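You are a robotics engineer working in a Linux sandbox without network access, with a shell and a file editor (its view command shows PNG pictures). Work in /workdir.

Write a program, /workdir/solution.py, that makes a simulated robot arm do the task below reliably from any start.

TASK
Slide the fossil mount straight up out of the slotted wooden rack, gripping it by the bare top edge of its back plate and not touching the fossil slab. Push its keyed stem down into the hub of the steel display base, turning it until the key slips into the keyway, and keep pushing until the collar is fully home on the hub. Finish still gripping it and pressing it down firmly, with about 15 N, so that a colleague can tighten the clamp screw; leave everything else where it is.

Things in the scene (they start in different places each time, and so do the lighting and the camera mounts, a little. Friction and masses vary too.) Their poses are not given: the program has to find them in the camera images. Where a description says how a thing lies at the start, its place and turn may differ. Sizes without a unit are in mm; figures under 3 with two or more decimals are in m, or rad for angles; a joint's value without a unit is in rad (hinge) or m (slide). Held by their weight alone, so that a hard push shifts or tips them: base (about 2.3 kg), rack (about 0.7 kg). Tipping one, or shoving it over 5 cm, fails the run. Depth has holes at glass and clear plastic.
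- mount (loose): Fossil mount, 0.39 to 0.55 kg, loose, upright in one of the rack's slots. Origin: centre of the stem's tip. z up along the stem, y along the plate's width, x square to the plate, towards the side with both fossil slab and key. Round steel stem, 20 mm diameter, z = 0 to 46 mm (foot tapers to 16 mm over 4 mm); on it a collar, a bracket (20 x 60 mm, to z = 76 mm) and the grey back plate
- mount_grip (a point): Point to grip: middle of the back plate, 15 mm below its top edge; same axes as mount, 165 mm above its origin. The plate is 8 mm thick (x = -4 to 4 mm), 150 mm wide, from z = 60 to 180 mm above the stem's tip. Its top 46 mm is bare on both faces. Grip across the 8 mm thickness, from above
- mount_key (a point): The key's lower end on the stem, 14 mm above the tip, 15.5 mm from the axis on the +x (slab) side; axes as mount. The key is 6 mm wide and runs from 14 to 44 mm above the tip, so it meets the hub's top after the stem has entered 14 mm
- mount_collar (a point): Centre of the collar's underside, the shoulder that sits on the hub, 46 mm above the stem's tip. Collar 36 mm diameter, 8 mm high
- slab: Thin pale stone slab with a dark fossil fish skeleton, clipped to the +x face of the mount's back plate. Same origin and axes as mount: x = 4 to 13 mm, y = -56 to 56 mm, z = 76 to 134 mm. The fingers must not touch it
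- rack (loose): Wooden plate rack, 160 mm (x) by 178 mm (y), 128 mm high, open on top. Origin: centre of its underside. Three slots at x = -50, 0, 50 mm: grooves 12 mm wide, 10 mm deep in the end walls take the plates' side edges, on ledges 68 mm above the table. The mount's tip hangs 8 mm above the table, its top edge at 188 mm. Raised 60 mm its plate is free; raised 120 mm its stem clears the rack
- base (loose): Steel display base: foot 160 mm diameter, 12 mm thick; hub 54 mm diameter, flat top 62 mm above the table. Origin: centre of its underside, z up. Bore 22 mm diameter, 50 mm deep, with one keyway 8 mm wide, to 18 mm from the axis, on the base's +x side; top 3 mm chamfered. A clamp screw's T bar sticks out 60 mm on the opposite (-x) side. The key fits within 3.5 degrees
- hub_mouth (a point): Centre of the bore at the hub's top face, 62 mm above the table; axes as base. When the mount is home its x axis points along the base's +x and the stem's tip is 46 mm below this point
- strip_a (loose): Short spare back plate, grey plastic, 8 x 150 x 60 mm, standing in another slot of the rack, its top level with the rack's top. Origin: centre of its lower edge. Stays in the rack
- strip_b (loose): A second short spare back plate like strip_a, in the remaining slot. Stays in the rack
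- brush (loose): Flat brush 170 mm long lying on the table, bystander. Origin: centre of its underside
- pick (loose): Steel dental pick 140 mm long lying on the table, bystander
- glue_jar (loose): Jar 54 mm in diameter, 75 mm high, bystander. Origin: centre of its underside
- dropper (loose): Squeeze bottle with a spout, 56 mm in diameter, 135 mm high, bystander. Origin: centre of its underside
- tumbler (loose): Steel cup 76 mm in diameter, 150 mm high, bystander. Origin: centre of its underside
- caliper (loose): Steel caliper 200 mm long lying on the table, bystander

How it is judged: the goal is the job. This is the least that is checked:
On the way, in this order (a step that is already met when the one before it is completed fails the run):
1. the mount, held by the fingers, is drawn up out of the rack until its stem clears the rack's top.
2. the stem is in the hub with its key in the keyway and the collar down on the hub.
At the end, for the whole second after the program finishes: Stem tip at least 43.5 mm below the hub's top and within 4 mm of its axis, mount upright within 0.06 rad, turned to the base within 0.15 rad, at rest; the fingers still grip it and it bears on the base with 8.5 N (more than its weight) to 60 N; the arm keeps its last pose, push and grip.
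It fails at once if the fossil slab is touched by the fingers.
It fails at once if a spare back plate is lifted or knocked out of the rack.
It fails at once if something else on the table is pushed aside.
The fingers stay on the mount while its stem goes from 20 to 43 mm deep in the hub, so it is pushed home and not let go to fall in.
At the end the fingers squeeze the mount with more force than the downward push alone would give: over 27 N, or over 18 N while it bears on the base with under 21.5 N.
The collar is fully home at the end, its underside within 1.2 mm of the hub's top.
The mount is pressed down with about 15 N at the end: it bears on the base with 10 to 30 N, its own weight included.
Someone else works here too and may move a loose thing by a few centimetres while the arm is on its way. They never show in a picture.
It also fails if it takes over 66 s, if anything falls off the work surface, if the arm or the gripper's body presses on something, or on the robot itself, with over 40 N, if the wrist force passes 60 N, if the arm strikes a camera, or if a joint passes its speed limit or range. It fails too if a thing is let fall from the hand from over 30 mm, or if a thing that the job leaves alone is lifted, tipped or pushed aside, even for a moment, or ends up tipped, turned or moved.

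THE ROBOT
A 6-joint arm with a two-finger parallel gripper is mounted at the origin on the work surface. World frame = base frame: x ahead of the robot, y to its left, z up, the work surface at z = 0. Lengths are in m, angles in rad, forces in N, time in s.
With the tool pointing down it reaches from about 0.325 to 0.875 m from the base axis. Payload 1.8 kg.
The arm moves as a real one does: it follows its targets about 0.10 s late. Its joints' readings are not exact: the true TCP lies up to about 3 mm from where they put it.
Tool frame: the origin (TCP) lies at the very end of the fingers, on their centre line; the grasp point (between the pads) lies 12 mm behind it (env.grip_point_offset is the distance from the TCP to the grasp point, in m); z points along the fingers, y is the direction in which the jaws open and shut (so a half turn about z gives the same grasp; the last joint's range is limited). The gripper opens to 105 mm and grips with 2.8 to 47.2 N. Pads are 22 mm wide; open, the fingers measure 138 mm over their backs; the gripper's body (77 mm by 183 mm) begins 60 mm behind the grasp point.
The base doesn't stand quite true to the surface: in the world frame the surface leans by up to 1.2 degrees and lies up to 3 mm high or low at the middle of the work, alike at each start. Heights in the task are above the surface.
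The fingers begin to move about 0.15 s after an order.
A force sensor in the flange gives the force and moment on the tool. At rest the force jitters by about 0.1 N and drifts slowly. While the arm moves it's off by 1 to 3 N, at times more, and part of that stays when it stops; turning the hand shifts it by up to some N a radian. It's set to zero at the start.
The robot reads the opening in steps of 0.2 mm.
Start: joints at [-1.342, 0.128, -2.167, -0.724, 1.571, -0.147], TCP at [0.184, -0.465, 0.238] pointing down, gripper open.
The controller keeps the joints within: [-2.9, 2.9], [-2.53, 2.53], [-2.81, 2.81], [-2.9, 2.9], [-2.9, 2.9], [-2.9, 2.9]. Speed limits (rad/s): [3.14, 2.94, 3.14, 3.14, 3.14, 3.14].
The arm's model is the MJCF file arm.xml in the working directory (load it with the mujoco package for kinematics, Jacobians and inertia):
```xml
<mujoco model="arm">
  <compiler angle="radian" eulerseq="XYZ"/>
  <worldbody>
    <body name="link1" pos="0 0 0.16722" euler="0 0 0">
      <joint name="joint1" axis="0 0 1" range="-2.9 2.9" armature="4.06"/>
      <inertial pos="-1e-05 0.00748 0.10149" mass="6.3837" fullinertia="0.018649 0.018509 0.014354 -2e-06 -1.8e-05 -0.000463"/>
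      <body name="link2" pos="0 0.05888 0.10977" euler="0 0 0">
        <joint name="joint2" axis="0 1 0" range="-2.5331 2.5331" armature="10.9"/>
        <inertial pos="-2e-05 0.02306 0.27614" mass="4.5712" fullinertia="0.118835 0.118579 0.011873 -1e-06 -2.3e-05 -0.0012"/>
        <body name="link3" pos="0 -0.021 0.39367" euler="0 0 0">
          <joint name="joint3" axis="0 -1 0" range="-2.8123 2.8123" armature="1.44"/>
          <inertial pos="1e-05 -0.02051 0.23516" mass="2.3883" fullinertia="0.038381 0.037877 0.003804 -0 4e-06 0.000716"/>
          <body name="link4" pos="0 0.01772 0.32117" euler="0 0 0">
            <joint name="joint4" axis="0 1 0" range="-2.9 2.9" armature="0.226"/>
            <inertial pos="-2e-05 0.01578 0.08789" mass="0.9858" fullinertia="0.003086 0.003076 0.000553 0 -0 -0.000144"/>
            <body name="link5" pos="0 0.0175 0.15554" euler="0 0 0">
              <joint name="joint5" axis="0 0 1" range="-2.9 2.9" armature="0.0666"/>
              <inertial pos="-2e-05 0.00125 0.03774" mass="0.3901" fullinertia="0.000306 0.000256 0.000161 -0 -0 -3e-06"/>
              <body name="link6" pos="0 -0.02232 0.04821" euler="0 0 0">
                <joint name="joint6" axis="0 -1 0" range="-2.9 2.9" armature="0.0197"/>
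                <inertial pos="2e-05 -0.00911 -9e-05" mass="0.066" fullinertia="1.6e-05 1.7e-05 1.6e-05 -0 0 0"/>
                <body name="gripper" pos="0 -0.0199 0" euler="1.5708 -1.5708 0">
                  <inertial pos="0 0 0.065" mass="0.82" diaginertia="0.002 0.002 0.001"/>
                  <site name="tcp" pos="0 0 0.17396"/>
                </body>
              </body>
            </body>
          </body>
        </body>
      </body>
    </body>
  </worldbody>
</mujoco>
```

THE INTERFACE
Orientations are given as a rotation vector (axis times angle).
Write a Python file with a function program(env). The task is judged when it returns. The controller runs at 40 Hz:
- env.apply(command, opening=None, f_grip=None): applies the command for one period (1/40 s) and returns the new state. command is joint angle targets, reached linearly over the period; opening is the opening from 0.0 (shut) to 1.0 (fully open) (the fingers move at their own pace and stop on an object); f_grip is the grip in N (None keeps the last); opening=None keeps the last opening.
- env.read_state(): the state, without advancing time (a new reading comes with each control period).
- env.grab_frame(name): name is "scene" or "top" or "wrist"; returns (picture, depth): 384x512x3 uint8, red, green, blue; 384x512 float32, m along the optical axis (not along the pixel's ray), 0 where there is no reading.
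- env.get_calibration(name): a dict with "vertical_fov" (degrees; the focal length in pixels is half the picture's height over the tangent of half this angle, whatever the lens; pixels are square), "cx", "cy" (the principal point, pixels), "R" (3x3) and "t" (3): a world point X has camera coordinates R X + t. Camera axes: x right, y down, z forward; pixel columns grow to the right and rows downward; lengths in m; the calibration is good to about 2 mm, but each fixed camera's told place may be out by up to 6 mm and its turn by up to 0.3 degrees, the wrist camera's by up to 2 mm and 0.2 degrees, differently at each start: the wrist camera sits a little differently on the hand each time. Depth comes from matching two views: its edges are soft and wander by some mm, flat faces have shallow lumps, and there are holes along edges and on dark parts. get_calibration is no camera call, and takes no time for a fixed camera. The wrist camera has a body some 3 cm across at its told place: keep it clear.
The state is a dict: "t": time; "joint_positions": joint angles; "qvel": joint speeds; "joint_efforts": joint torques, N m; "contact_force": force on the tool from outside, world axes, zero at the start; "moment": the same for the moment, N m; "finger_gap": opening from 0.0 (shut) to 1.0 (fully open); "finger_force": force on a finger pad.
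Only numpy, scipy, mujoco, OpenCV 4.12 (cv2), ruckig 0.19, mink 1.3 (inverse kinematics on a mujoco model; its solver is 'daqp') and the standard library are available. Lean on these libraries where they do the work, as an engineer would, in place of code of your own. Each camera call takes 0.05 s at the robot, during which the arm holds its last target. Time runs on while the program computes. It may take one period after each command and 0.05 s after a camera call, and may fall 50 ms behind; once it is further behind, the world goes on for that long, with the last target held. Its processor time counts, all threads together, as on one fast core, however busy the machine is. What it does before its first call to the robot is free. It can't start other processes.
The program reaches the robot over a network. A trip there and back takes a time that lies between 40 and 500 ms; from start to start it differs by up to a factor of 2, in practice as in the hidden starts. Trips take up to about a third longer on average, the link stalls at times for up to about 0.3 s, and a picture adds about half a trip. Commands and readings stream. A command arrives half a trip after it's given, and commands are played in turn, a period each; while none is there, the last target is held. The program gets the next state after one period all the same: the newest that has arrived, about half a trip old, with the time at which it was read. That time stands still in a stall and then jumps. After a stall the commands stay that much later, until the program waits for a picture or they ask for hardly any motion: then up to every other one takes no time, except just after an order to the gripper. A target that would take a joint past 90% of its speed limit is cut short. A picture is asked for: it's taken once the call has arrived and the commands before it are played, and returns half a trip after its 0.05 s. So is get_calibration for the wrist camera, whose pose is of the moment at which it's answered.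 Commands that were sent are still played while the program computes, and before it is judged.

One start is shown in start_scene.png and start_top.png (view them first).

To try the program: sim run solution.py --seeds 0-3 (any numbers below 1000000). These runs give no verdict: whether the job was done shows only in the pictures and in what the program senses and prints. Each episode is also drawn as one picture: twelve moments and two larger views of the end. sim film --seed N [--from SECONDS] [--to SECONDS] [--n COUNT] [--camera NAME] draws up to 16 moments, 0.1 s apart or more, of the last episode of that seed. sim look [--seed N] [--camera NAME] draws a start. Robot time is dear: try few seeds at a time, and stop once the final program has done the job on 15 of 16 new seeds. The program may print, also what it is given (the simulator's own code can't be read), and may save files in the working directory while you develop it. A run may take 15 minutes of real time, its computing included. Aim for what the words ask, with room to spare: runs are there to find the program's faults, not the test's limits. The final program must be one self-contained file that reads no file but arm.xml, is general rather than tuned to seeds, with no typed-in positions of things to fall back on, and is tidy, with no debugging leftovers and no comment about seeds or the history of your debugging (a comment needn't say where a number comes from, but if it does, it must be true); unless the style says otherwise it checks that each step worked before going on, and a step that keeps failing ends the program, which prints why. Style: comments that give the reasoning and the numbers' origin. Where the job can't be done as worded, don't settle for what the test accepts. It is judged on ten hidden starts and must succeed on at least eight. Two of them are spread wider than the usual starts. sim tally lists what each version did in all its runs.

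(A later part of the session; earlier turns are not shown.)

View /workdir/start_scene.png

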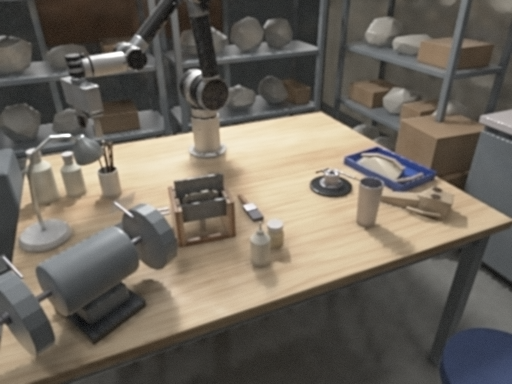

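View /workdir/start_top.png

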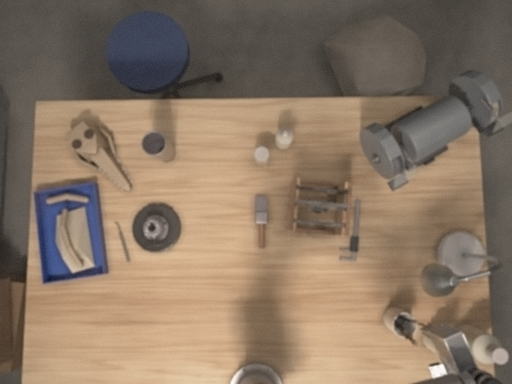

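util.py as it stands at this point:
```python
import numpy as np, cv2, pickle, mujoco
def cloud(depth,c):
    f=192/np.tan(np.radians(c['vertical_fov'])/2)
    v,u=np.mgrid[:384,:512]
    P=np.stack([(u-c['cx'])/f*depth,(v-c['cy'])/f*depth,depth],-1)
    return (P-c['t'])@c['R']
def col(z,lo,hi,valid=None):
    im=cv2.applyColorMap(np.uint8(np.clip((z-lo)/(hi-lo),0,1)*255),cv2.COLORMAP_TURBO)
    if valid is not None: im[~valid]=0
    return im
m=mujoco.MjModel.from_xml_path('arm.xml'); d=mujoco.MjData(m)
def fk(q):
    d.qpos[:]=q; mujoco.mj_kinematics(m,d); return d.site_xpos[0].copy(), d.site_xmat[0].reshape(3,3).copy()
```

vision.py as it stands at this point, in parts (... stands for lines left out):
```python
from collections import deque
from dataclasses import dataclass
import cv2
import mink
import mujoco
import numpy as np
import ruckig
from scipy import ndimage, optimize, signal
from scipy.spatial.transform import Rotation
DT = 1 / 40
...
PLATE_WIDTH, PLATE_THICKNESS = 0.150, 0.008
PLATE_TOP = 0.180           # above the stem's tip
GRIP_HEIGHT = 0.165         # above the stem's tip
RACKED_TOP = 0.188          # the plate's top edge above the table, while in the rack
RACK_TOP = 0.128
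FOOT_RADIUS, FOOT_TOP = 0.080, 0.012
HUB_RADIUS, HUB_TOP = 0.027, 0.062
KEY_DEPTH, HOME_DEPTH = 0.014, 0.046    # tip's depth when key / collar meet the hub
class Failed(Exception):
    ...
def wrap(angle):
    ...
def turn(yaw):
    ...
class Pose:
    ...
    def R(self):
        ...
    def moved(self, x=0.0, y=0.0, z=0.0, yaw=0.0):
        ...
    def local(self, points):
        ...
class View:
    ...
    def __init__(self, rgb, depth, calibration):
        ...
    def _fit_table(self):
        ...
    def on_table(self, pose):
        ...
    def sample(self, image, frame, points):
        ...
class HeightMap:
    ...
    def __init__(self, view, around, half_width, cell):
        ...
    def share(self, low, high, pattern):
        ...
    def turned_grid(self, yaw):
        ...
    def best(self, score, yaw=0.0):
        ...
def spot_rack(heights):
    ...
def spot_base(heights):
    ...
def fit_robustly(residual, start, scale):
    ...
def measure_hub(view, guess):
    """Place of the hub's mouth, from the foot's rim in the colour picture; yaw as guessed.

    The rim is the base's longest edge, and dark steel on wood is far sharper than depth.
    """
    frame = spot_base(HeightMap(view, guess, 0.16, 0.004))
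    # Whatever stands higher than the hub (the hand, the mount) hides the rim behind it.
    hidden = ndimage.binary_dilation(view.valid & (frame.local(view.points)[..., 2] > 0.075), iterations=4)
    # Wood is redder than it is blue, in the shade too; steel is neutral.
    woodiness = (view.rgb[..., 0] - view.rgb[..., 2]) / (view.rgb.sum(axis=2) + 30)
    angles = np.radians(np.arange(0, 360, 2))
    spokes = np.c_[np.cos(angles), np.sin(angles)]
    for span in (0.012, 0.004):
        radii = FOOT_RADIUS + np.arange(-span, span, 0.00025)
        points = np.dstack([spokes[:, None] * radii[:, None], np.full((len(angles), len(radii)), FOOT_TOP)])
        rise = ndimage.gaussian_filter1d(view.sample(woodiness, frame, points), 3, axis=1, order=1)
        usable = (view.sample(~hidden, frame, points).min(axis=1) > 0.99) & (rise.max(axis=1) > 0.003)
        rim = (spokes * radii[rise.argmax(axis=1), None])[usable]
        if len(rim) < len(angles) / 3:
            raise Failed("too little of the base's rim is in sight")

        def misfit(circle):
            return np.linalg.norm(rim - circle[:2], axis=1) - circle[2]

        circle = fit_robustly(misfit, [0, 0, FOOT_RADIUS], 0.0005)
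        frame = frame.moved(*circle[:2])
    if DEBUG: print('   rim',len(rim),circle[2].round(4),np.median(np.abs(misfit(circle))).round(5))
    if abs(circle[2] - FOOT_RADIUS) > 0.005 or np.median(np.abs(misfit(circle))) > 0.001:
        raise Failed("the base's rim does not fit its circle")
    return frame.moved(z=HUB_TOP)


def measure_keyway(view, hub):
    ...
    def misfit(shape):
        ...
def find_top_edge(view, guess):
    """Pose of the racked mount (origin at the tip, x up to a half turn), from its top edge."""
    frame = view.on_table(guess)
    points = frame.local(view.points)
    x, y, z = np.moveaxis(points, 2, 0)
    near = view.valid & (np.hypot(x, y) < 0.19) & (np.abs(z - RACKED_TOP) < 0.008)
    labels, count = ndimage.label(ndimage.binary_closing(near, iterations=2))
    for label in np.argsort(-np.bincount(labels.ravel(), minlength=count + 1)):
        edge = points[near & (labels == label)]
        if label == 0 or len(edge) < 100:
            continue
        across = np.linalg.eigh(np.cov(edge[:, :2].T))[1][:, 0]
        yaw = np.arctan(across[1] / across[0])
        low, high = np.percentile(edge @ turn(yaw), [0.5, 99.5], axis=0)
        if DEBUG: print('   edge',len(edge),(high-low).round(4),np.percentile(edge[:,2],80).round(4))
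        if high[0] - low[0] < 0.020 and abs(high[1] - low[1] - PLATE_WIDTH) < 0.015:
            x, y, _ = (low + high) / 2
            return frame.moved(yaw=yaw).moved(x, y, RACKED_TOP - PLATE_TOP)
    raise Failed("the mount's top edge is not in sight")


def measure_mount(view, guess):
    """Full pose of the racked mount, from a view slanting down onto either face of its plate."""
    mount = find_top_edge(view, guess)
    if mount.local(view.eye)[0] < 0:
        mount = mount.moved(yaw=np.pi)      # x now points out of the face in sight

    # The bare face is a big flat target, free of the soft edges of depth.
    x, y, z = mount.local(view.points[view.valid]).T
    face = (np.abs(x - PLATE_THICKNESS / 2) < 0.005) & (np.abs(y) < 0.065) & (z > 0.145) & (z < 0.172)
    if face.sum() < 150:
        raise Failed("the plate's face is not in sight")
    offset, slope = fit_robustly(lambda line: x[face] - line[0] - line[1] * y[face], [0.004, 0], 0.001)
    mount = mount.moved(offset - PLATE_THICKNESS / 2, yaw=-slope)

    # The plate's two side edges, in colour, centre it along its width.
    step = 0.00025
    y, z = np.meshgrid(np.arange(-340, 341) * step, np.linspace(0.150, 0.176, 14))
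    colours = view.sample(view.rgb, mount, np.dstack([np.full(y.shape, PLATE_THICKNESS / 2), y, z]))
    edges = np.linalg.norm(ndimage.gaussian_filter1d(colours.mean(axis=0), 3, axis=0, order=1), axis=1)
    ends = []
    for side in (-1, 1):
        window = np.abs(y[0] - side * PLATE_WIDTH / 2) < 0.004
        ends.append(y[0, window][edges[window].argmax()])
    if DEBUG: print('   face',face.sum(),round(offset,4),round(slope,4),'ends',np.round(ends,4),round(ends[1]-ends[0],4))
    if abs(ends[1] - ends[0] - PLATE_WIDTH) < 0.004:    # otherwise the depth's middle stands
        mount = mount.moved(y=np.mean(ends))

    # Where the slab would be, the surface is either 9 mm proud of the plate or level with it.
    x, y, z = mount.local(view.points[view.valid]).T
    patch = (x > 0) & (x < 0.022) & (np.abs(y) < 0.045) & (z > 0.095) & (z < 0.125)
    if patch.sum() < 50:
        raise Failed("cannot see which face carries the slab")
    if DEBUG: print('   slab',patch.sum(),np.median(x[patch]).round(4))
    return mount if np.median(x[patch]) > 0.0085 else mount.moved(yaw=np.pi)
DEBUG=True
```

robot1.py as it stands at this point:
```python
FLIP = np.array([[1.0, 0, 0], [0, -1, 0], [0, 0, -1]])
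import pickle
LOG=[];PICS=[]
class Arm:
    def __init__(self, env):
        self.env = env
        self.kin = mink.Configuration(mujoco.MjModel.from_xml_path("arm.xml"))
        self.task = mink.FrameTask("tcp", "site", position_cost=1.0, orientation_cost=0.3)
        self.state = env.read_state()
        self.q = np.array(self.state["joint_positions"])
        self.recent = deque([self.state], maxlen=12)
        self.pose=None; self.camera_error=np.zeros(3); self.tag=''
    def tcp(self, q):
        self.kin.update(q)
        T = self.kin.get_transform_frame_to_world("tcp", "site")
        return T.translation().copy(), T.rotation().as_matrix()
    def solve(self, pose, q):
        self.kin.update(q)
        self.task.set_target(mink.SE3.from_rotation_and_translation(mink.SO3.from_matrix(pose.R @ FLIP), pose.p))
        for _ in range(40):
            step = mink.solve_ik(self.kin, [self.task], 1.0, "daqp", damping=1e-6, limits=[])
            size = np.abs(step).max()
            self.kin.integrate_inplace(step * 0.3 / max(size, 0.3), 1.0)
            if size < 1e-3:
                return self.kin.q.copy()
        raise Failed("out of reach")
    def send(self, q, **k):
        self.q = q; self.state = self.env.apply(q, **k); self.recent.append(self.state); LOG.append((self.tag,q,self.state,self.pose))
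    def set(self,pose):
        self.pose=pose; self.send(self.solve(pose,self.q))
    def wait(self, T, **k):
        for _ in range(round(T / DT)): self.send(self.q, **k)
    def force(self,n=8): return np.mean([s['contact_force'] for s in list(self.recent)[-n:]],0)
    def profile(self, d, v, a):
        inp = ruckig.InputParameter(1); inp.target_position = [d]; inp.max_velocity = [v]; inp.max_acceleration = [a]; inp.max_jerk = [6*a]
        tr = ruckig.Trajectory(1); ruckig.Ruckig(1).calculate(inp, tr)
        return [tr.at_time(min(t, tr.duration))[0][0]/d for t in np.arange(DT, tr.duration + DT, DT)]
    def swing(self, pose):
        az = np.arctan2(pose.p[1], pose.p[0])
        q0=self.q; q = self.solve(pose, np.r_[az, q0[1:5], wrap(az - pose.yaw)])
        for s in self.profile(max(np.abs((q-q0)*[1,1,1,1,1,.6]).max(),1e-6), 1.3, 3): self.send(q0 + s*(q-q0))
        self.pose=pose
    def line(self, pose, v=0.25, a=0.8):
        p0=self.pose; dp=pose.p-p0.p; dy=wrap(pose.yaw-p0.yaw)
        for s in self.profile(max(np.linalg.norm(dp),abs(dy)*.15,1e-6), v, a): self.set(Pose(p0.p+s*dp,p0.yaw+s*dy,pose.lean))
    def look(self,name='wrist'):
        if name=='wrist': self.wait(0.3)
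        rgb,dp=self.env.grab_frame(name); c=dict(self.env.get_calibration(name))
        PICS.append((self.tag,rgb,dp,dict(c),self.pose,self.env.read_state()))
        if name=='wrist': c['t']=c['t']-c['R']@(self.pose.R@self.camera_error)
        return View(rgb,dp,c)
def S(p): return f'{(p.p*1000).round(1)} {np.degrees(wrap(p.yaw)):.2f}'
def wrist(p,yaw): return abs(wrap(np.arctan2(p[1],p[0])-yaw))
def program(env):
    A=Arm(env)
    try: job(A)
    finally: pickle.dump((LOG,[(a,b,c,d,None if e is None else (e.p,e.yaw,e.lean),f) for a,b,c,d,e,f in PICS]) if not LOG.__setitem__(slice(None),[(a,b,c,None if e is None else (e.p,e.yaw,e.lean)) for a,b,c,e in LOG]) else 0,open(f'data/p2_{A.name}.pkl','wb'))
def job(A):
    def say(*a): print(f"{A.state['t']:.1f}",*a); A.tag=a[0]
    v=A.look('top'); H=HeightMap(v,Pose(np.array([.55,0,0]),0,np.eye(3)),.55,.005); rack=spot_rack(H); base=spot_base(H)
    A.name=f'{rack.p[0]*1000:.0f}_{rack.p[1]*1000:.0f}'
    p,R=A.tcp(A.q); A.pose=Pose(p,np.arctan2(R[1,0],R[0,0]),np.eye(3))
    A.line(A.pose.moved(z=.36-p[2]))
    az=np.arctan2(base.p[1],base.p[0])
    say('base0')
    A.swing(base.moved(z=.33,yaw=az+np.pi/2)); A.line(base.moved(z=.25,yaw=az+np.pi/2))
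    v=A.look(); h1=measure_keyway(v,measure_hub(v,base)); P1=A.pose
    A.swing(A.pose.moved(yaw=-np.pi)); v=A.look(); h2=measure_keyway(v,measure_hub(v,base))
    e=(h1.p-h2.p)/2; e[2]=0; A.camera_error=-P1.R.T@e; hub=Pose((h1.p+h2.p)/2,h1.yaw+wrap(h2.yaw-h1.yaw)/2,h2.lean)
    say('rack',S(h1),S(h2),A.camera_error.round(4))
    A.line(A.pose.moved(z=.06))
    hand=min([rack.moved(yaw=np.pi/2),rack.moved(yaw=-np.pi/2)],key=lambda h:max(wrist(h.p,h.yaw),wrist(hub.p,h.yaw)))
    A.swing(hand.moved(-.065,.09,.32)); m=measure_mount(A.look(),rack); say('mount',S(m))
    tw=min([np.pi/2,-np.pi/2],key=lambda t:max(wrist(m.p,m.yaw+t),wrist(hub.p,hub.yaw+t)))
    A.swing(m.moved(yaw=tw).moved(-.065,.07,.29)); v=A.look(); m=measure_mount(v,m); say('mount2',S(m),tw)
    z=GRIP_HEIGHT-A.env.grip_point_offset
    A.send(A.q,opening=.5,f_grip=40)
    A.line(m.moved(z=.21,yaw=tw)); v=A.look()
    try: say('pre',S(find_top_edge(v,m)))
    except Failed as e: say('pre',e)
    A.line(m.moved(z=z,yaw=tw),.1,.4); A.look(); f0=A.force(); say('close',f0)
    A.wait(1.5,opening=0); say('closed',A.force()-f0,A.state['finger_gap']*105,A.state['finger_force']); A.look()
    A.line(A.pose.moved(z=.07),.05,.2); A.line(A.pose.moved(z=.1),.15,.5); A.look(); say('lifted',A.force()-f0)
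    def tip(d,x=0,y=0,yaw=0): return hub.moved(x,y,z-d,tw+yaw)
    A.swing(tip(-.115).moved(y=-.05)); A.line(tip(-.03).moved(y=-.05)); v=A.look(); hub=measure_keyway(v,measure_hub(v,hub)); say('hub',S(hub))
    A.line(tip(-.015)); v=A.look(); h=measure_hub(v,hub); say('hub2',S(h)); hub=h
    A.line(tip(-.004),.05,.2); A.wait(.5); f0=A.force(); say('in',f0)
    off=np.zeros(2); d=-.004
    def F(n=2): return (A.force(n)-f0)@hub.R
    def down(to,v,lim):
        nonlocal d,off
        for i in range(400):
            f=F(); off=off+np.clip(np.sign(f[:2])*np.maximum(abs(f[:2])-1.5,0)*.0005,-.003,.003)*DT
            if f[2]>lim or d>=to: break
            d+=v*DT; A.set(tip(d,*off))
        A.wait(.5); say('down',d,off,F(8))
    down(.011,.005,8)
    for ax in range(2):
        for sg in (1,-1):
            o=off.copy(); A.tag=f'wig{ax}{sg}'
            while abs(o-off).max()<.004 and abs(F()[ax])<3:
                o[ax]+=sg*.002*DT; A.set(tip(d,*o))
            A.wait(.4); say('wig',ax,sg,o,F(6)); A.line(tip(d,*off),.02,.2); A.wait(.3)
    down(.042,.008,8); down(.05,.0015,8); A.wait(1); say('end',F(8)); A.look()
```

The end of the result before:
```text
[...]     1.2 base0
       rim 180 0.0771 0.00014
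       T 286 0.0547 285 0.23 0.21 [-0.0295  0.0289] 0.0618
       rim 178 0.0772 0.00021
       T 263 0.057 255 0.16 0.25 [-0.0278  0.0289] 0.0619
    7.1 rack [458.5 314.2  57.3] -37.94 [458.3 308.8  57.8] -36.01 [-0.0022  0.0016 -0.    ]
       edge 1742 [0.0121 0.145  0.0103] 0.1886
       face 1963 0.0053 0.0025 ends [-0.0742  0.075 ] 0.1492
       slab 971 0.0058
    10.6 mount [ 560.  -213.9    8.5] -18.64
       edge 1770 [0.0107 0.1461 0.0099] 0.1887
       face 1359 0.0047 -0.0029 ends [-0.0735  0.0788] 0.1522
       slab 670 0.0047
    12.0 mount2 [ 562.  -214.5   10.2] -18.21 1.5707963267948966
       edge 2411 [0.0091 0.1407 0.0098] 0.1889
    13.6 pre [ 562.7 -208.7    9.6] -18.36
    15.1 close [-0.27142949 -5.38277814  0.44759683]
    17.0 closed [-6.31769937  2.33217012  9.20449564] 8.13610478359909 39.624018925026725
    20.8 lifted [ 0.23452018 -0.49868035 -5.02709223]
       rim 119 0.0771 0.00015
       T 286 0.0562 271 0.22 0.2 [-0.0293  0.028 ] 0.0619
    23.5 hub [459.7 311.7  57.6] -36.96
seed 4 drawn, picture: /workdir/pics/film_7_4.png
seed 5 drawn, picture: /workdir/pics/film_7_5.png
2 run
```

```bash
cd /workdir; ls data; cat > plot.py <<'E'
from util import *
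import sys
def plot(series,t,fn,marks=()):
    W=1500;Hh=230; out=[]
    for name,Y in series:
        Y=np.array(Y).reshape(len(t),-1); im=np.full((Hh,W,3),255,np.uint8); lo,hi=np.nanmin(Y),np.nanmax(Y)+1e-9
        X=lambda a:(60+(a-t[0])/(t[-1]-t[0])*(W-70))
        for v in np.linspace(lo,hi,5):
            y=int(Hh-15-(v-lo)/(hi-lo)*(Hh-35)); cv2.line(im,(60,y),(W,y),(225,)*3); cv2.putText(im,f'{v:.2f}',(0,y+4),0,.4,(0,0,0))
        for s in np.arange(np.ceil(t[0]),t[-1]): cv2.line(im,(int(X(s)),0),(int(X(s)),Hh),(235,)*3); cv2.putText(im,f'{s:.0f}',(int(X(s)),Hh-2),0,.4,(0,0,0))
        for k in range(Y.shape[1]):
            cv2.polylines(im,[np.int32(np.c_[X(t),Hh-15-(Y[:,k]-lo)/(hi-lo)*(Hh-35)])],False,[(0,0,220),(0,160,0),(220,0,0),(0,0,0)][k%4],1,16)
        cv2.putText(im,name,(70,14),0,.5,(0,0,0)); out.append(im)
    cv2.imwrite(fn,np.vstack(out))
if __name__=='__main__':
    L,P=pickle.load(open(sys.argv[1],'rb')); a,b=float(sys.argv[2]),float(sys.argv[3])
    L=[l for l in L if a<=l[2]['t']<=b]; t=np.array([l[2]['t'] for l in L])
    R=fk(L[-1][1])[1]@np.diag([1,-1,-1])
    pc=np.array([fk(l[1])[0] for l in L]); pm=np.array([fk(l[2]['joint_positions'])[0] for l in L])
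    F=np.array([l[2]['contact_force'] for l in L]); M=np.array([l[2]['moment'] for l in L])
    c=(pc-pm[0])@R*1e3; m_=(pm-pm[0])@R*1e3
    plot([('F hand',(F-F[:5].mean(0))@R),('M',(M-M[:5].mean(0))@R),('z cmd,meas',np.c_[c[:,2],m_[:,2]]),('xy cmd, xy meas',np.c_[c[:,:2],m_[:,:2]]),('gap,ff',[[min(l[2]['finger_gap']*105,60),l[2]['finger_force']] for l in L])],t,'m.png')
E
python plot.py data/p2_510_-195.pkl 13.5 21; python - <<'E'
from util import *
import glob
rows=[]
for f in sorted(glob.glob('data/p2*')):
    L,P=pickle.load(open(f,'rb')); r=[p[1][...,::-1] for p in P[4:]]; r.pop(3); rows+=[np.hstack(r[:3]),np.hstack(r[3:6])]
cv2.imwrite('m2.png',np.vstack(rows))
E
```

View /workdir/m.png

View /workdir/m2.png

```text
p0_0.pkl
p0_1.pkl
p1_496_240.pkl
p1_508_-191.pkl
p1_636_76.pkl
p2_510_-195.pkl
p2_640_75.pkl
```

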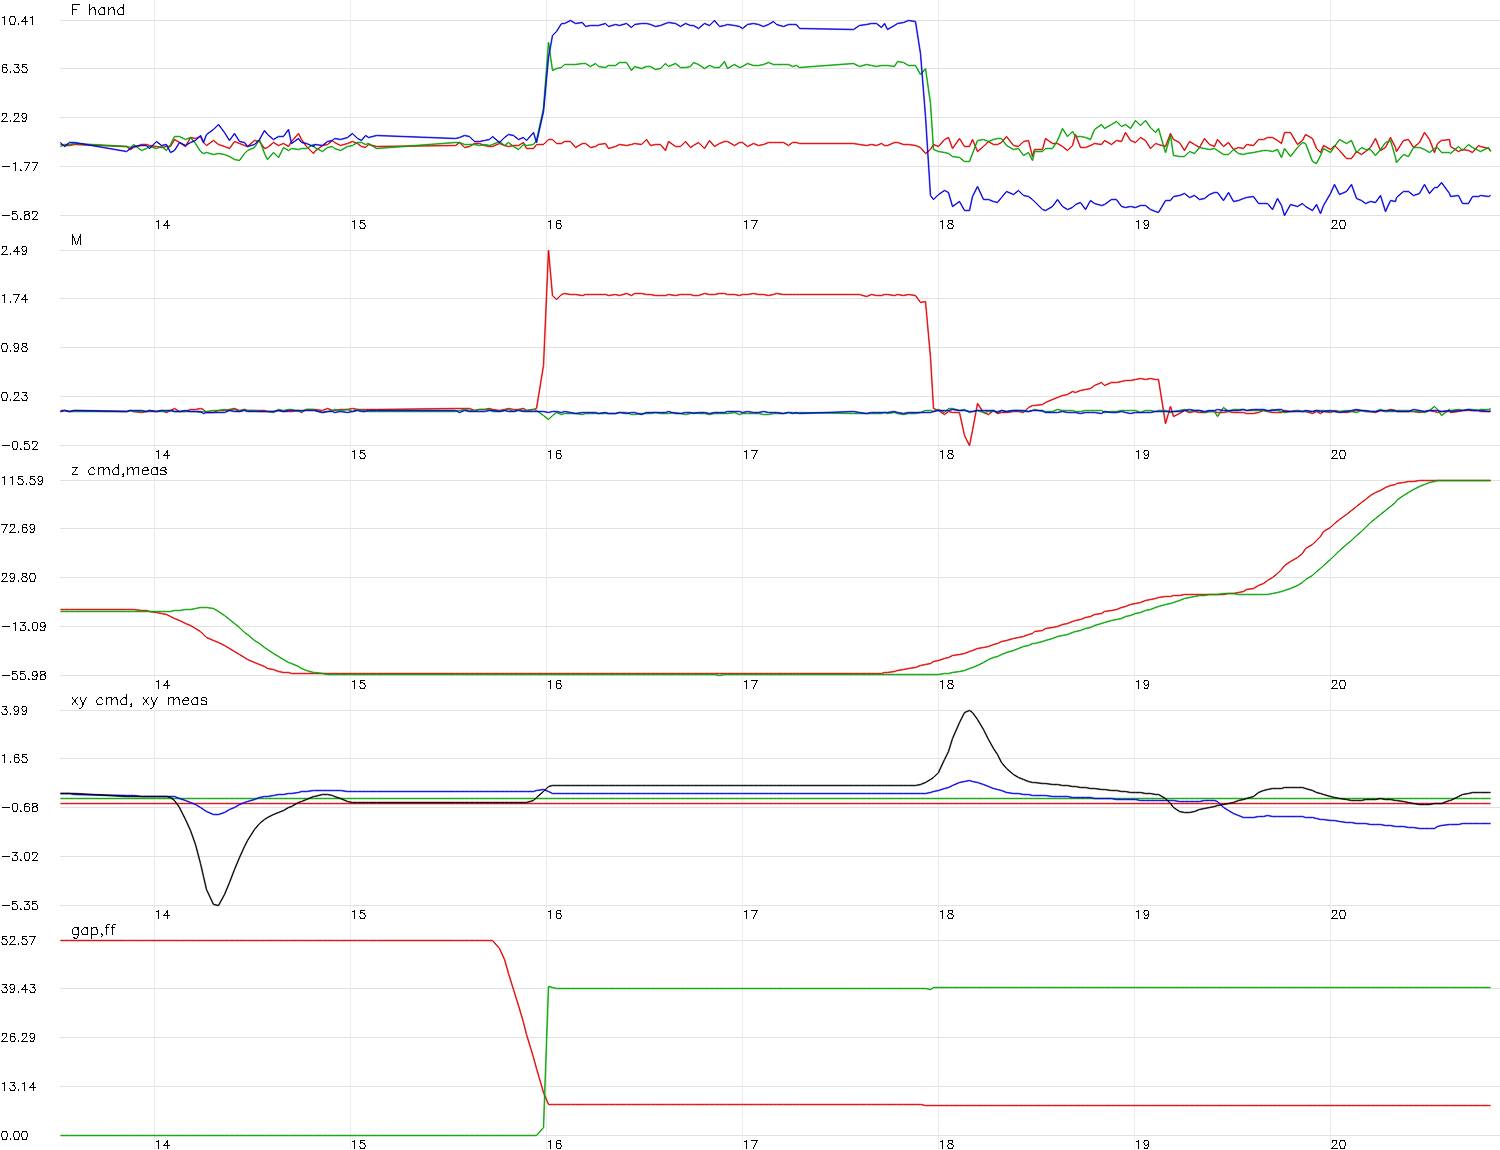

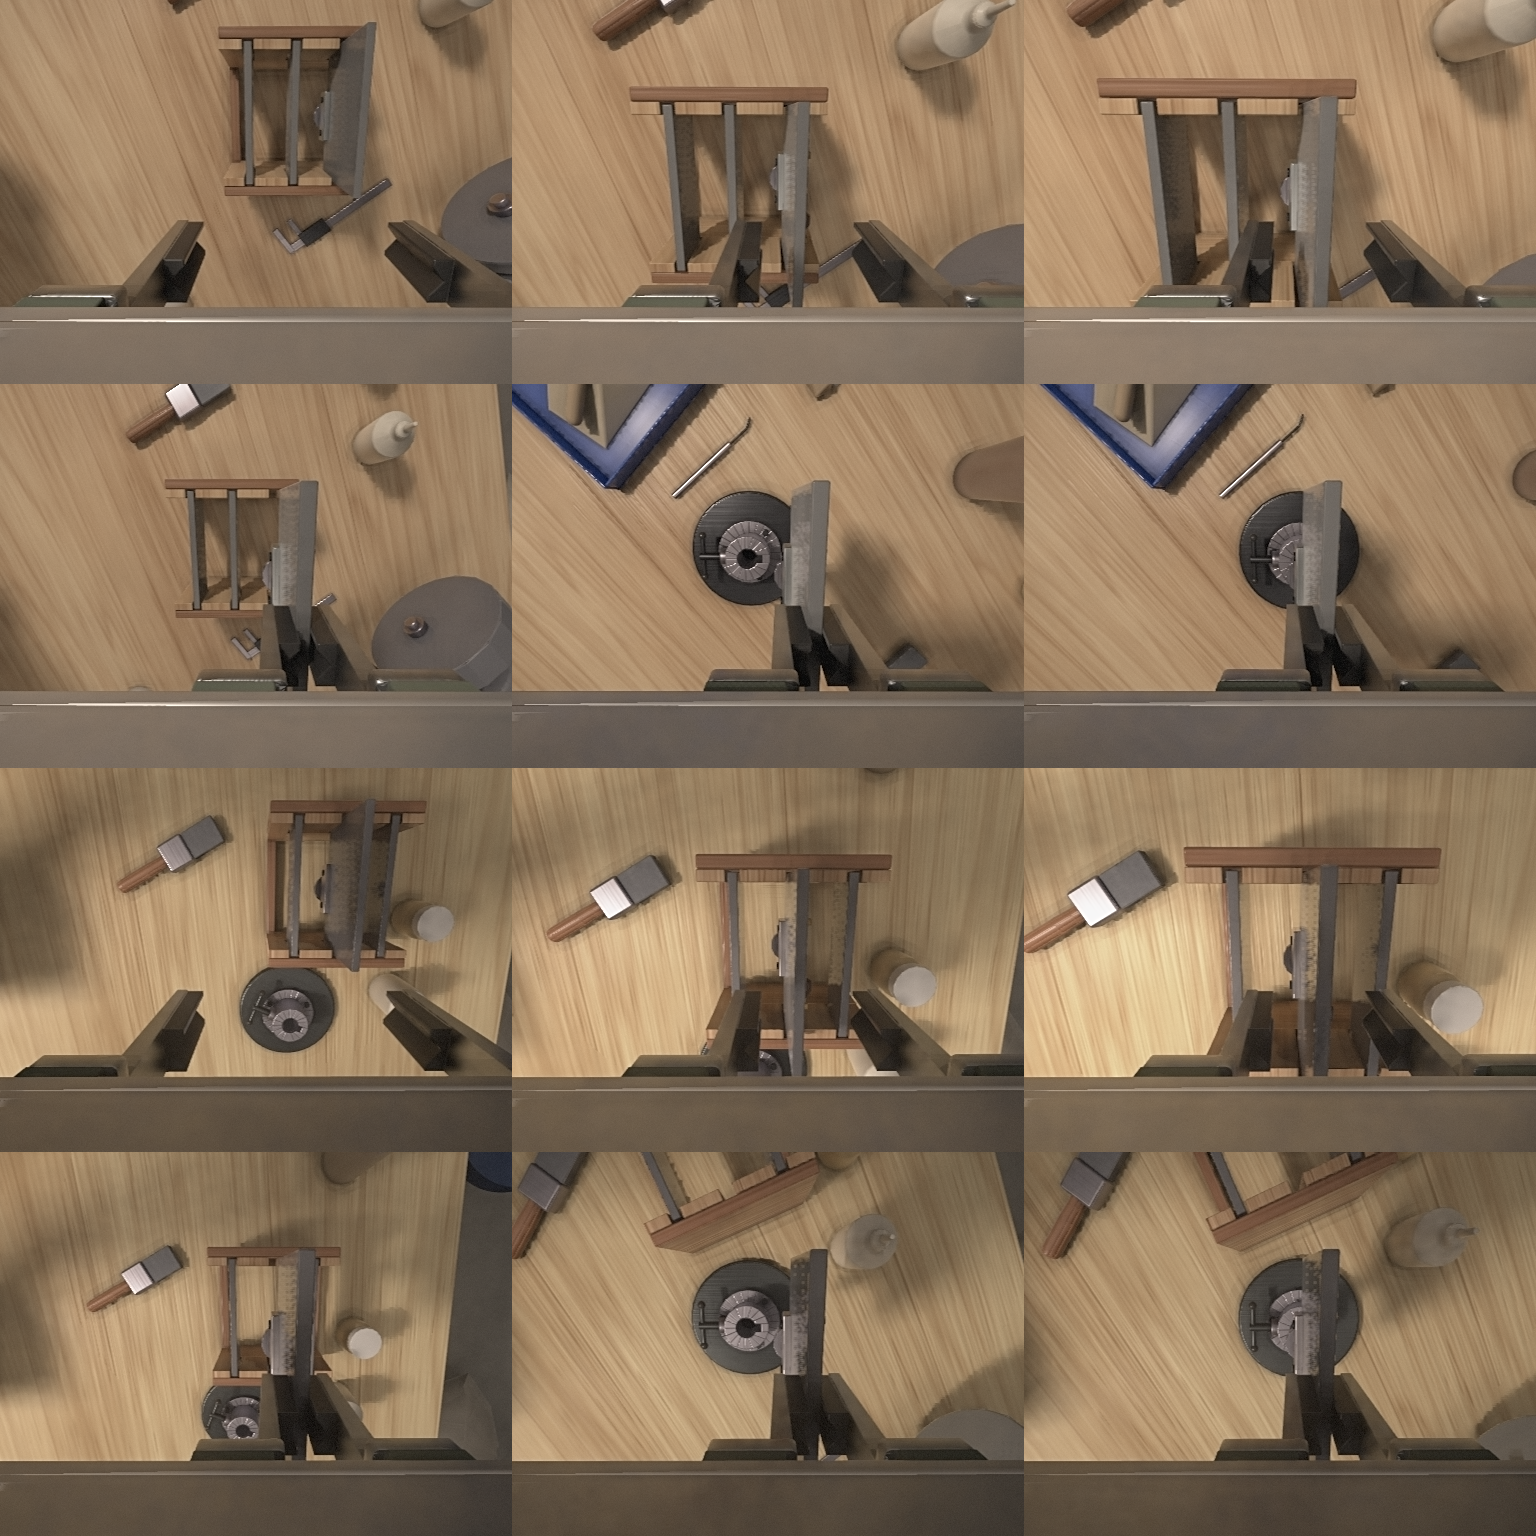

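```bash
cd /workdir; cat > t3.py <<'E'
from plot import *
L,P=pickle.load(open(sys.argv[1],'rb')); a,b=float(sys.argv[2]),float(sys.argv[3])
L=[l for l in L if a<=l[2]['t']<=b]; t=np.array([l[2]['t'] for l in L])
qc=np.array([l[1] for l in L]); qm=np.array([l[2]['joint_positions'] for l in L]); tau=np.array([l[2]['joint_efforts'] for l in L])
n=int(sys.argv[4]); qd=np.r_[np.repeat(qc[:1],n,0),qc[:-n]]
plot([(f'q{j+1} mrad',np.c_[qd[:,j]-qc[0,j],qm[:,j]-qc[0,j]]*1e3) for j in (1,2,3)]+[('err 1-3',np.clip((qm-qd)[:,:3]*1e3,-12,12)),('err 4-6',np.clip((qm-qd)[:,3:]*1e3,-12,12)),('tau',(tau-tau[0])[:,:4])],t,'m.png')
L,P=pickle.load(open(sys.argv[1],'rb'))
np.set_printoptions(suppress=True,linewidth=200)
for p in P[1:]:
    s=p[5]; l=[l for l in L if l[2]['t']<s['t']-.15][-1]; print(p[0],round(s['t'],2),((s['joint_positions']-l[1])*1e3).round(2),((fk(s['joint_positions'])[0]-p[4][0])*1e3).round(2), s['contact_force'].round(1))
E
python t3.py data/p2_510_-195.pkl 12 24.8 9
```

View /workdir/m.png

```text
base0 4.62 [-0.01  1.37  1.05  0.1  -0.37  0.02] [ 0.36  0.09 -0.3 ] [ 2.9 -5.1  0.5]
base0 7.38 [-0.01  1.38  0.06 -0.01 -0.39 -0.3 ] [ 0.02 -0.09 -0.73] [-0.3 -0.4  0.3]
rack 10.88 [ 2.46  0.72  1.81 -0.24 -0.52  0.45] [1.04 0.46 0.62] [-0.1 -5.3  0.1]
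mount 12.27 [-0.34 -1.44 -0.64  0.73  0.41 -0.34] [-0.38  0.16  0.3 ] [ 0.1 -5.3  0.3]
mount2 13.83 [ 0.52  2.1  -0.14 -0.26  0.15  0.04] [ 0.01  0.37 -1.26] [-0.2 -5.4 -0.1]
pre 15.5 [ 0.98  0.89  0.39 -0.3   0.04  0.51] [ 0.34  0.49 -0.31] [-0.4 -5.6  0.6]
closed 17.56 [ 0.98  0.71 -1.36 -0.3  -1.04  0.71] [-0.47  0.65 -0.92] [-6.7 -3.1  9.7]
closed 21.08 [-1.86 -1.13 -0.51  0.2   0.54 -0.56] [-0.58 -0.81  0.37] [-0.2 -5.4 -4.4]
lifted 23.78 [ 0.89 -1.84  0.62 -0.09 -0.33  0.57] [0.09 0.51 1.35] [-1.  -5.1 -4.5]
hub 25.04 [ 1.14  0.19  0.04 -0.27  0.3  -0.01] [-0.33  0.61 -0.03] [-0.9 -5.3 -4.7]
```

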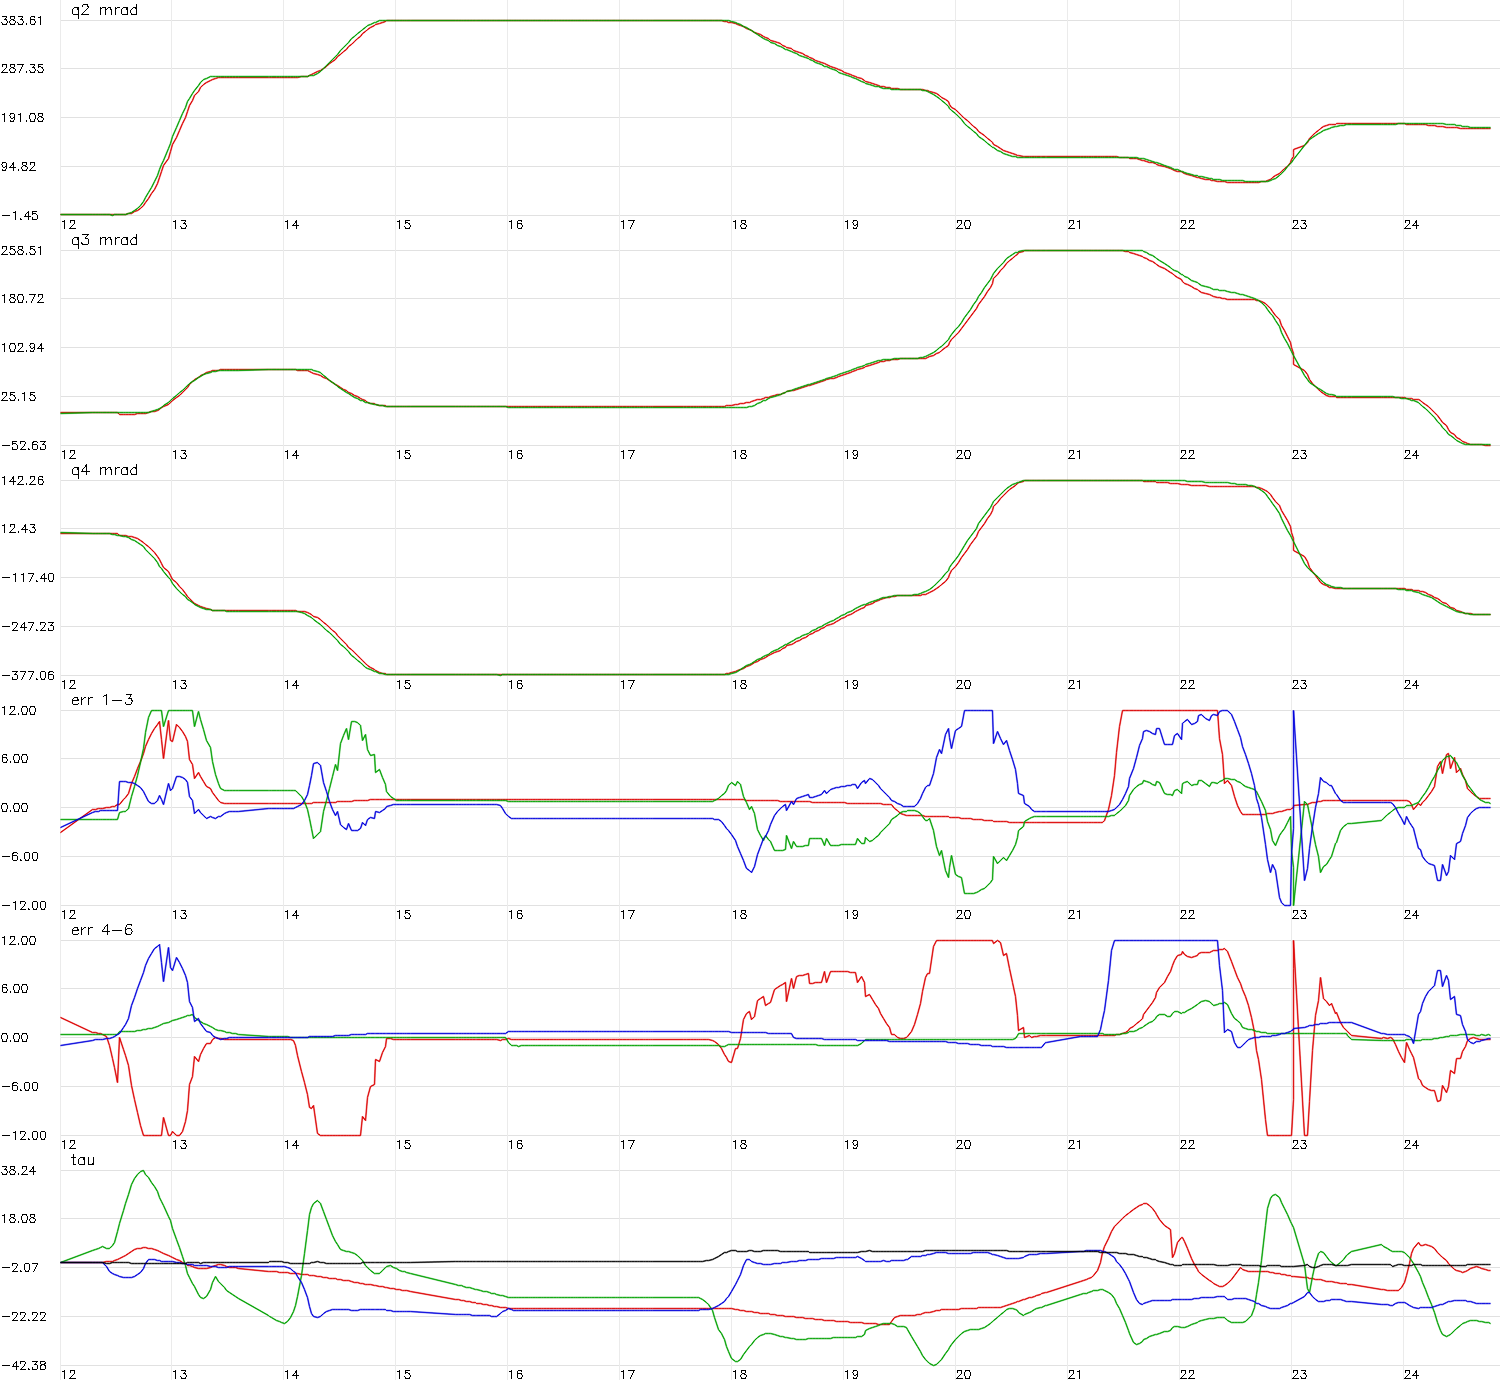

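```bash
cd /workdir; python - <<'E'
s=open('vision.py').read()
s=s.replace('''    frame = spot_base(HeightMap(view, guess, 0.16, 0.004))
''','''    frame = view.on_table(guess)
''')
s=s.replace('DEBUG=True','''

def measure_hold(view, hand):
    """Where the stem's tip hangs in the hand's frame, from the plate's top edge and its near end."""
    x, y, z = hand.local(view.points[view.valid]).T
    top = (np.abs(y) < 0.003) & (x > 0.025) & (x < 0.065) & (z > 0.012) & (z < 0.045)
    if top.sum() < 200:
        raise Failed("the plate is not seen between the fingers")
    height = np.median(z[top])
    along, across = np.meshgrid(PLATE_WIDTH / 2 + np.arange(-0.008, 0.008, 0.0001), np.linspace(-0.002, 0.002, 9))
    colours = view.sample(view.rgb, hand, np.dstack([along, across, np.full(along.shape, height)]))
    edges = np.linalg.norm(ndimage.gaussian_filter1d(colours.mean(axis=0), 4, axis=0, order=1), axis=1)
    if DEBUG:
        zz=view.sample(hand.local(view.points)[...,2],hand,np.dstack([along, across, np.full(along.shape, height)]))
        print('   hold',top.sum(),np.polyfit(x[top],z[top],1).round(4),edges.max().round(2),'depth end',np.median(along[0][np.argmax(np.abs(zz-height)>.004,axis=1)]).round(4),'y',np.percentile(y[(x > 0.025) & (x < 0.065)&(abs(z-height)<.002)&(abs(y)<.01)],[2,98]).mean().round(4))
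    return np.array([along[0, edges.argmax()] - PLATE_WIDTH / 2, 0, height - PLATE_TOP])
DEBUG=True''')
open('vision.py','w').write(s)
s=open('robot1.py').read()
s=s.replace("        return View(rgb,dp,c)","        p,R=self.tcp(self.env.read_state()['joint_positions']); self.hand=Pose(p,0.,R@FLIP)\n        return View(rgb,dp,c)")
s=s.replace("measure_hub(v,base)","measure_hub(v,spot_base(HeightMap(v,base,.16,.004)))")
s=s.replace("A.look(); say('lifted',A.force()-f0)","v=A.look(); say('lifted',A.force()-f0,measure_hold(v,A.hand))")
s=s.replace("return hub.moved(x,y,z-d,tw+yaw)","return hub.moved(x,y,-d,tw+yaw).moved(*-hold)")
s=s.replace("    def tip(","    hold=measure_hold(v,A.hand)\n    def tip(")
s=s.replace("say('hub',S(hub))","hold=measure_hold(v,A.hand); say('hub',S(hub),hold)")
s=s.replace("""    A.line(m.moved(z=z,yaw=tw),.1,.4)""","""    A.line(m.moved(z=z,yaw=tw),.06,.2)""")
s=s.replace("A.line(A.pose.moved(z=.07),.05,.2)","A.line(A.pose.moved(z=.005),.01,.05); A.line(A.pose.moved(z=.065),.06,.2)")
s=s.replace("say('end',F(8)); A.look()","say('end',F(8)); v=A.look(); print(measure_hold(v,A.hand), S(measure_hub(v,hub)))\n    for i in range(8):\n        d+=.0003; A.set(tip(d,*off)); A.wait(.6); say('step',d,F(6))\n        if F()[2]>22: break\n    A.wait(2); say('fin',F(8))")
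open('robot1.py','w').write(s)
E
cat vision.py robot1.py > probe2.py; sim run probe2.py --seeds 4-5
```

```text
seed 4: ran (57.6 s, 0.09 s of it while the program computed)
  peaks (forces smoothed over 0.04 s; joint_speed as a share of its limit): {'wrist_N': 18.63, 'joint_speed': 0.69}
  printed:
    1.2 base0
       rim 180 0.0771 0.00015
       T 307 0.0555 294 0.2 0.25 [-0.0289  0.029 ] 0.0618
       rim 176 0.0772 0.00014
       T 285 0.0573 265 0.23 0.19 [-0.0289  0.0286] 0.0619
    6.5 rack [ 583.8 -117.2   62.9] -26.26 [ 581.1 -120.6   63.3] -26.91 [-0.002  0.001 -0.   ]
       edge 1477 [0.0106 0.1451 0.0093] 0.188
       face 1206 0.0038 -0.0011 ends [-0.074   0.0752] 0.1492
       slab 597 0.0105
    8.9 mount [640.8  77.6   8. ] -4.01
       edge 1725 [0.0106 0.1456 0.0095] 0.1882
       face 1249 0.0041 -0.0018 ends [-0.074   0.0748] 0.1488
       slab 617 0.0045
    11.6 mount2 [643.5  73.2   8.7] -4.19 1.5707963267948966
       edge 2220 [0.0085 0.1416 0.0095] 0.1883
    13.2 pre [643.6  77.5   8.4] -4.15
    15.2 close [6.69196671 2.24170837 0.19103133]
    16.9 closed [-1.32542907  0.4279558   0.40174635] 7.8231776765375844 39.850748777389526
       hold 1256 [-0.0389  0.0272] 1.86 depth end 0.0753 y -0.0002
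    21.4 lifted [-0.23232262  0.27880733 -4.98297449] [ 0.0004      0.         -0.15408743]
       hold 1256 [-0.0389  0.0272] 1.86 depth end 0.0753 y -0.0002
       rim 115 0.0772 0.0002
       T 293 0.0556 283 0.21 0.21 [-0.029  0.028] 0.0618
       hold 1270 [-0.0501  0.0276] 11.78 depth end 0.075 y -0.0002
    23.7 hub [ 582.7 -120.    62.3] -26.65 [ 0.0005      0.         -0.15405783]
       rim 126 0.0771 0.00013
    25.0 hub2 [ 582.9 -120.    64.1] -26.65
    26.4 in [ 6.76017718  1.23006879 -4.61469798]
    29.9 down 0.011000000000000012 [0. 0.] [-0.24659123 -0.56071791 -0.34508791]
    32.2 wig 0 1 [0.0038 0.    ] [-3.07244551 -1.92239571  0.20394304]
    34.8 wig 0 -1 [-0.0029  0.    ] [ 2.86763664 -0.9192126  -0.6682344 ]
    37.3 wig 1 1 [0.     0.0028] [-0.33105904 -4.20797027  0.25902305]
    38.5 wig 1 -1 [0. 0.] [-0.43132482 -1.49418415 -0.1865466 ]
    43.3 down 0.04219999999999986 [0. 0.] [ 0.03619663  0.09731286 -0.26725351]
    47.6 down 0.047975000000000295 [-1.27937788e-05  0.00000000e+00] [-2.47182026 -1.19551573 10.7401307 ]
    48.6 end [-2.38038578 -1.1595272  10.77872534]
       hold 1267 [-0.0515  0.0276] 11.42 depth end 0.075 y -0.0001
       rim 126 0.0771 0.00013
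    [ 0.0006      0.         -0.15420639] [ 582.7 -120.    63.2] -26.65
    49.8 step 0.0482750000000003 [-2.26953344 -1.13923035 10.7300265 ]
    50.4 step 0.0485750000000003 [-3.94115923 -1.75148733 14.24294307]
    51.1 step 0.0488750000000003 [-3.89726958 -1.65438036 14.22321586]
    51.7 step 0.0491750000000003 [-5.31242502 -1.52475644 17.09424076]
    52.3 step 0.0494750000000003 [-5.26183728 -1.41455136 16.97605415]
    53.0 step 0.049775000000000305 [-6.20428576 -1.7904471  19.7633301 ]
    53.6 step 0.05007500000000031 [-6.20277385 -1.83516193 19.81396835]
    54.2 step 0.05037500000000031 [-7.08163114 -1.92651208 22.06277756]
    56.2 fin [-7.09967223 -1.81852102 22.12714044]
seed 5: ran (55.76 s, 0.32 s of it while the program computed)
  peaks (forces smoothed over 0.04 s; joint_speed as a share of its limit): {'wrist_N': 20.29, 'joint_speed': 0.69}
  printed:
    1.2 base0
       rim 180 0.0771 0.00014
       T 300 0.0544 298 0.24 0.2 [-0.0291  0.029 ] 0.0619
       rim 178 0.0772 0.00022
       T 275 0.0577 264 0.21 0.23 [-0.0287  0.0286] 0.062
    6.9 rack [458.5 314.2  57.3] -37.69 [458.4 308.7  57.8] -36.85 [-0.0022  0.0016 -0.    ]
       edge 1777 [0.0125 0.1442 0.0101] 0.1886
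       face 1879 0.005 0.0083 ends [-0.074  0.075] 0.149
       slab 936 0.0057
    10.4 mount [ 559.9 -213.8    8.5] -18.80
       edge 1766 [0.0109 0.1458 0.0098] 0.1887
       face 1351 0.0047 -0.0022 ends [-0.0735  0.0785] 0.152
       slab 645 0.0049
    11.8 mount2 [ 561.9 -214.5   10.1] -18.25 1.5707963267948966
       edge 2352 [0.009  0.1402 0.0101] 0.1888
    13.4 pre [ 562.7 -208.8    9.6] -18.27
    15.3 close [-0.47362013 -5.49481864  0.24611353]
    17.1 closed [-5.98078173  2.26631125  9.1963105 ] 8.13610478359909 39.46722807828337
       hold 1334 [-0.019   0.0266] 6.09 depth end 0.0754 y -0.0004
    21.6 lifted [ 0.68676116  0.12411513 -4.83801432] [ 0.001       0.         -0.15350279]
       hold 1334 [-0.019   0.0266] 6.09 depth end 0.0754 y -0.0004
       rim 119 0.0772 0.00018
       T 279 0.0564 268 0.21 0.21 [-0.0282  0.0281] 0.0619
       hold 1317 [-0.0428  0.0278] 8.39 depth end 0.0755 y -0.0005
    24.3 hub [459.  311.3  56.4] -35.94 [ 0.0012      0.         -0.15351182]
       rim 122 0.0771 0.00011
    25.7 hub2 [459.3 311.8  57.9] -35.94
    27.1 in [-0.84473889 -4.94588278 -4.13718735]
    30.6 down 0.011000000000000012 [0. 0.] [ 0.26856961  0.16010469 -0.26573871]
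    33.0 wig 0 1 [0.004 0.   ] [-2.47765633 -1.83387314 -0.00812592]
    35.4 wig 0 -1 [-0.00255  0.     ] [ 3.45943834 -1.29843379 -1.12258121]
    37.1 wig 1 1 [0.     0.0012] [ 0.38202815 -4.08038504  0.15276972]
    38.2 wig 1 -1 [0. 0.] [-0.45081564 -2.70933835 -0.42852818]
    42.9 down 0.04219999999999986 [0. 0.] [-0.13341671 -0.28710533 -0.12503357]
    46.3 down 0.04647500000000018 [ 0.00000000e+00 -7.25137076e-05] [-1.778431   -4.17610189 10.62725213]
    47.3 end [-1.83908213 -4.30719748 10.58749801]
       hold 1276 [-0.038   0.0275] 9.83 depth end 0.0697 y -0.0003
       rim 126 0.0771 0.00011
    [ 0.0013      0.         -0.15378849] [459.2 311.8  57.9] -35.94
    48.5 step 0.046775000000000184 [-1.90279763 -3.91179144 12.24141741]
    49.1 step 0.047075000000000186 [-1.88616043 -3.96578983 12.38450984]
    49.8 step 0.04737500000000019 [-3.2063956  -6.87227104 18.36898222]
    50.4 step 0.04767500000000019 [-3.17916273 -6.80905153 18.35293108]
    51.0 step 0.04797500000000019 [-4.12615916 -7.61964106 20.78197814]
    51.6 step 0.04827500000000019 [-4.10893235 -7.49143014 20.80100308]
    52.3 step 0.048575000000000194 [-4.75380002 -7.02255401 22.09565565]
    54.3 fin [-4.87187779 -7.18470762 21.99947602]
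seed 4 drawn, picture: /workdir/pics/film_9_4.png
seed 5 drawn, picture: /workdir/pics/film_9_5.png
2 run
```

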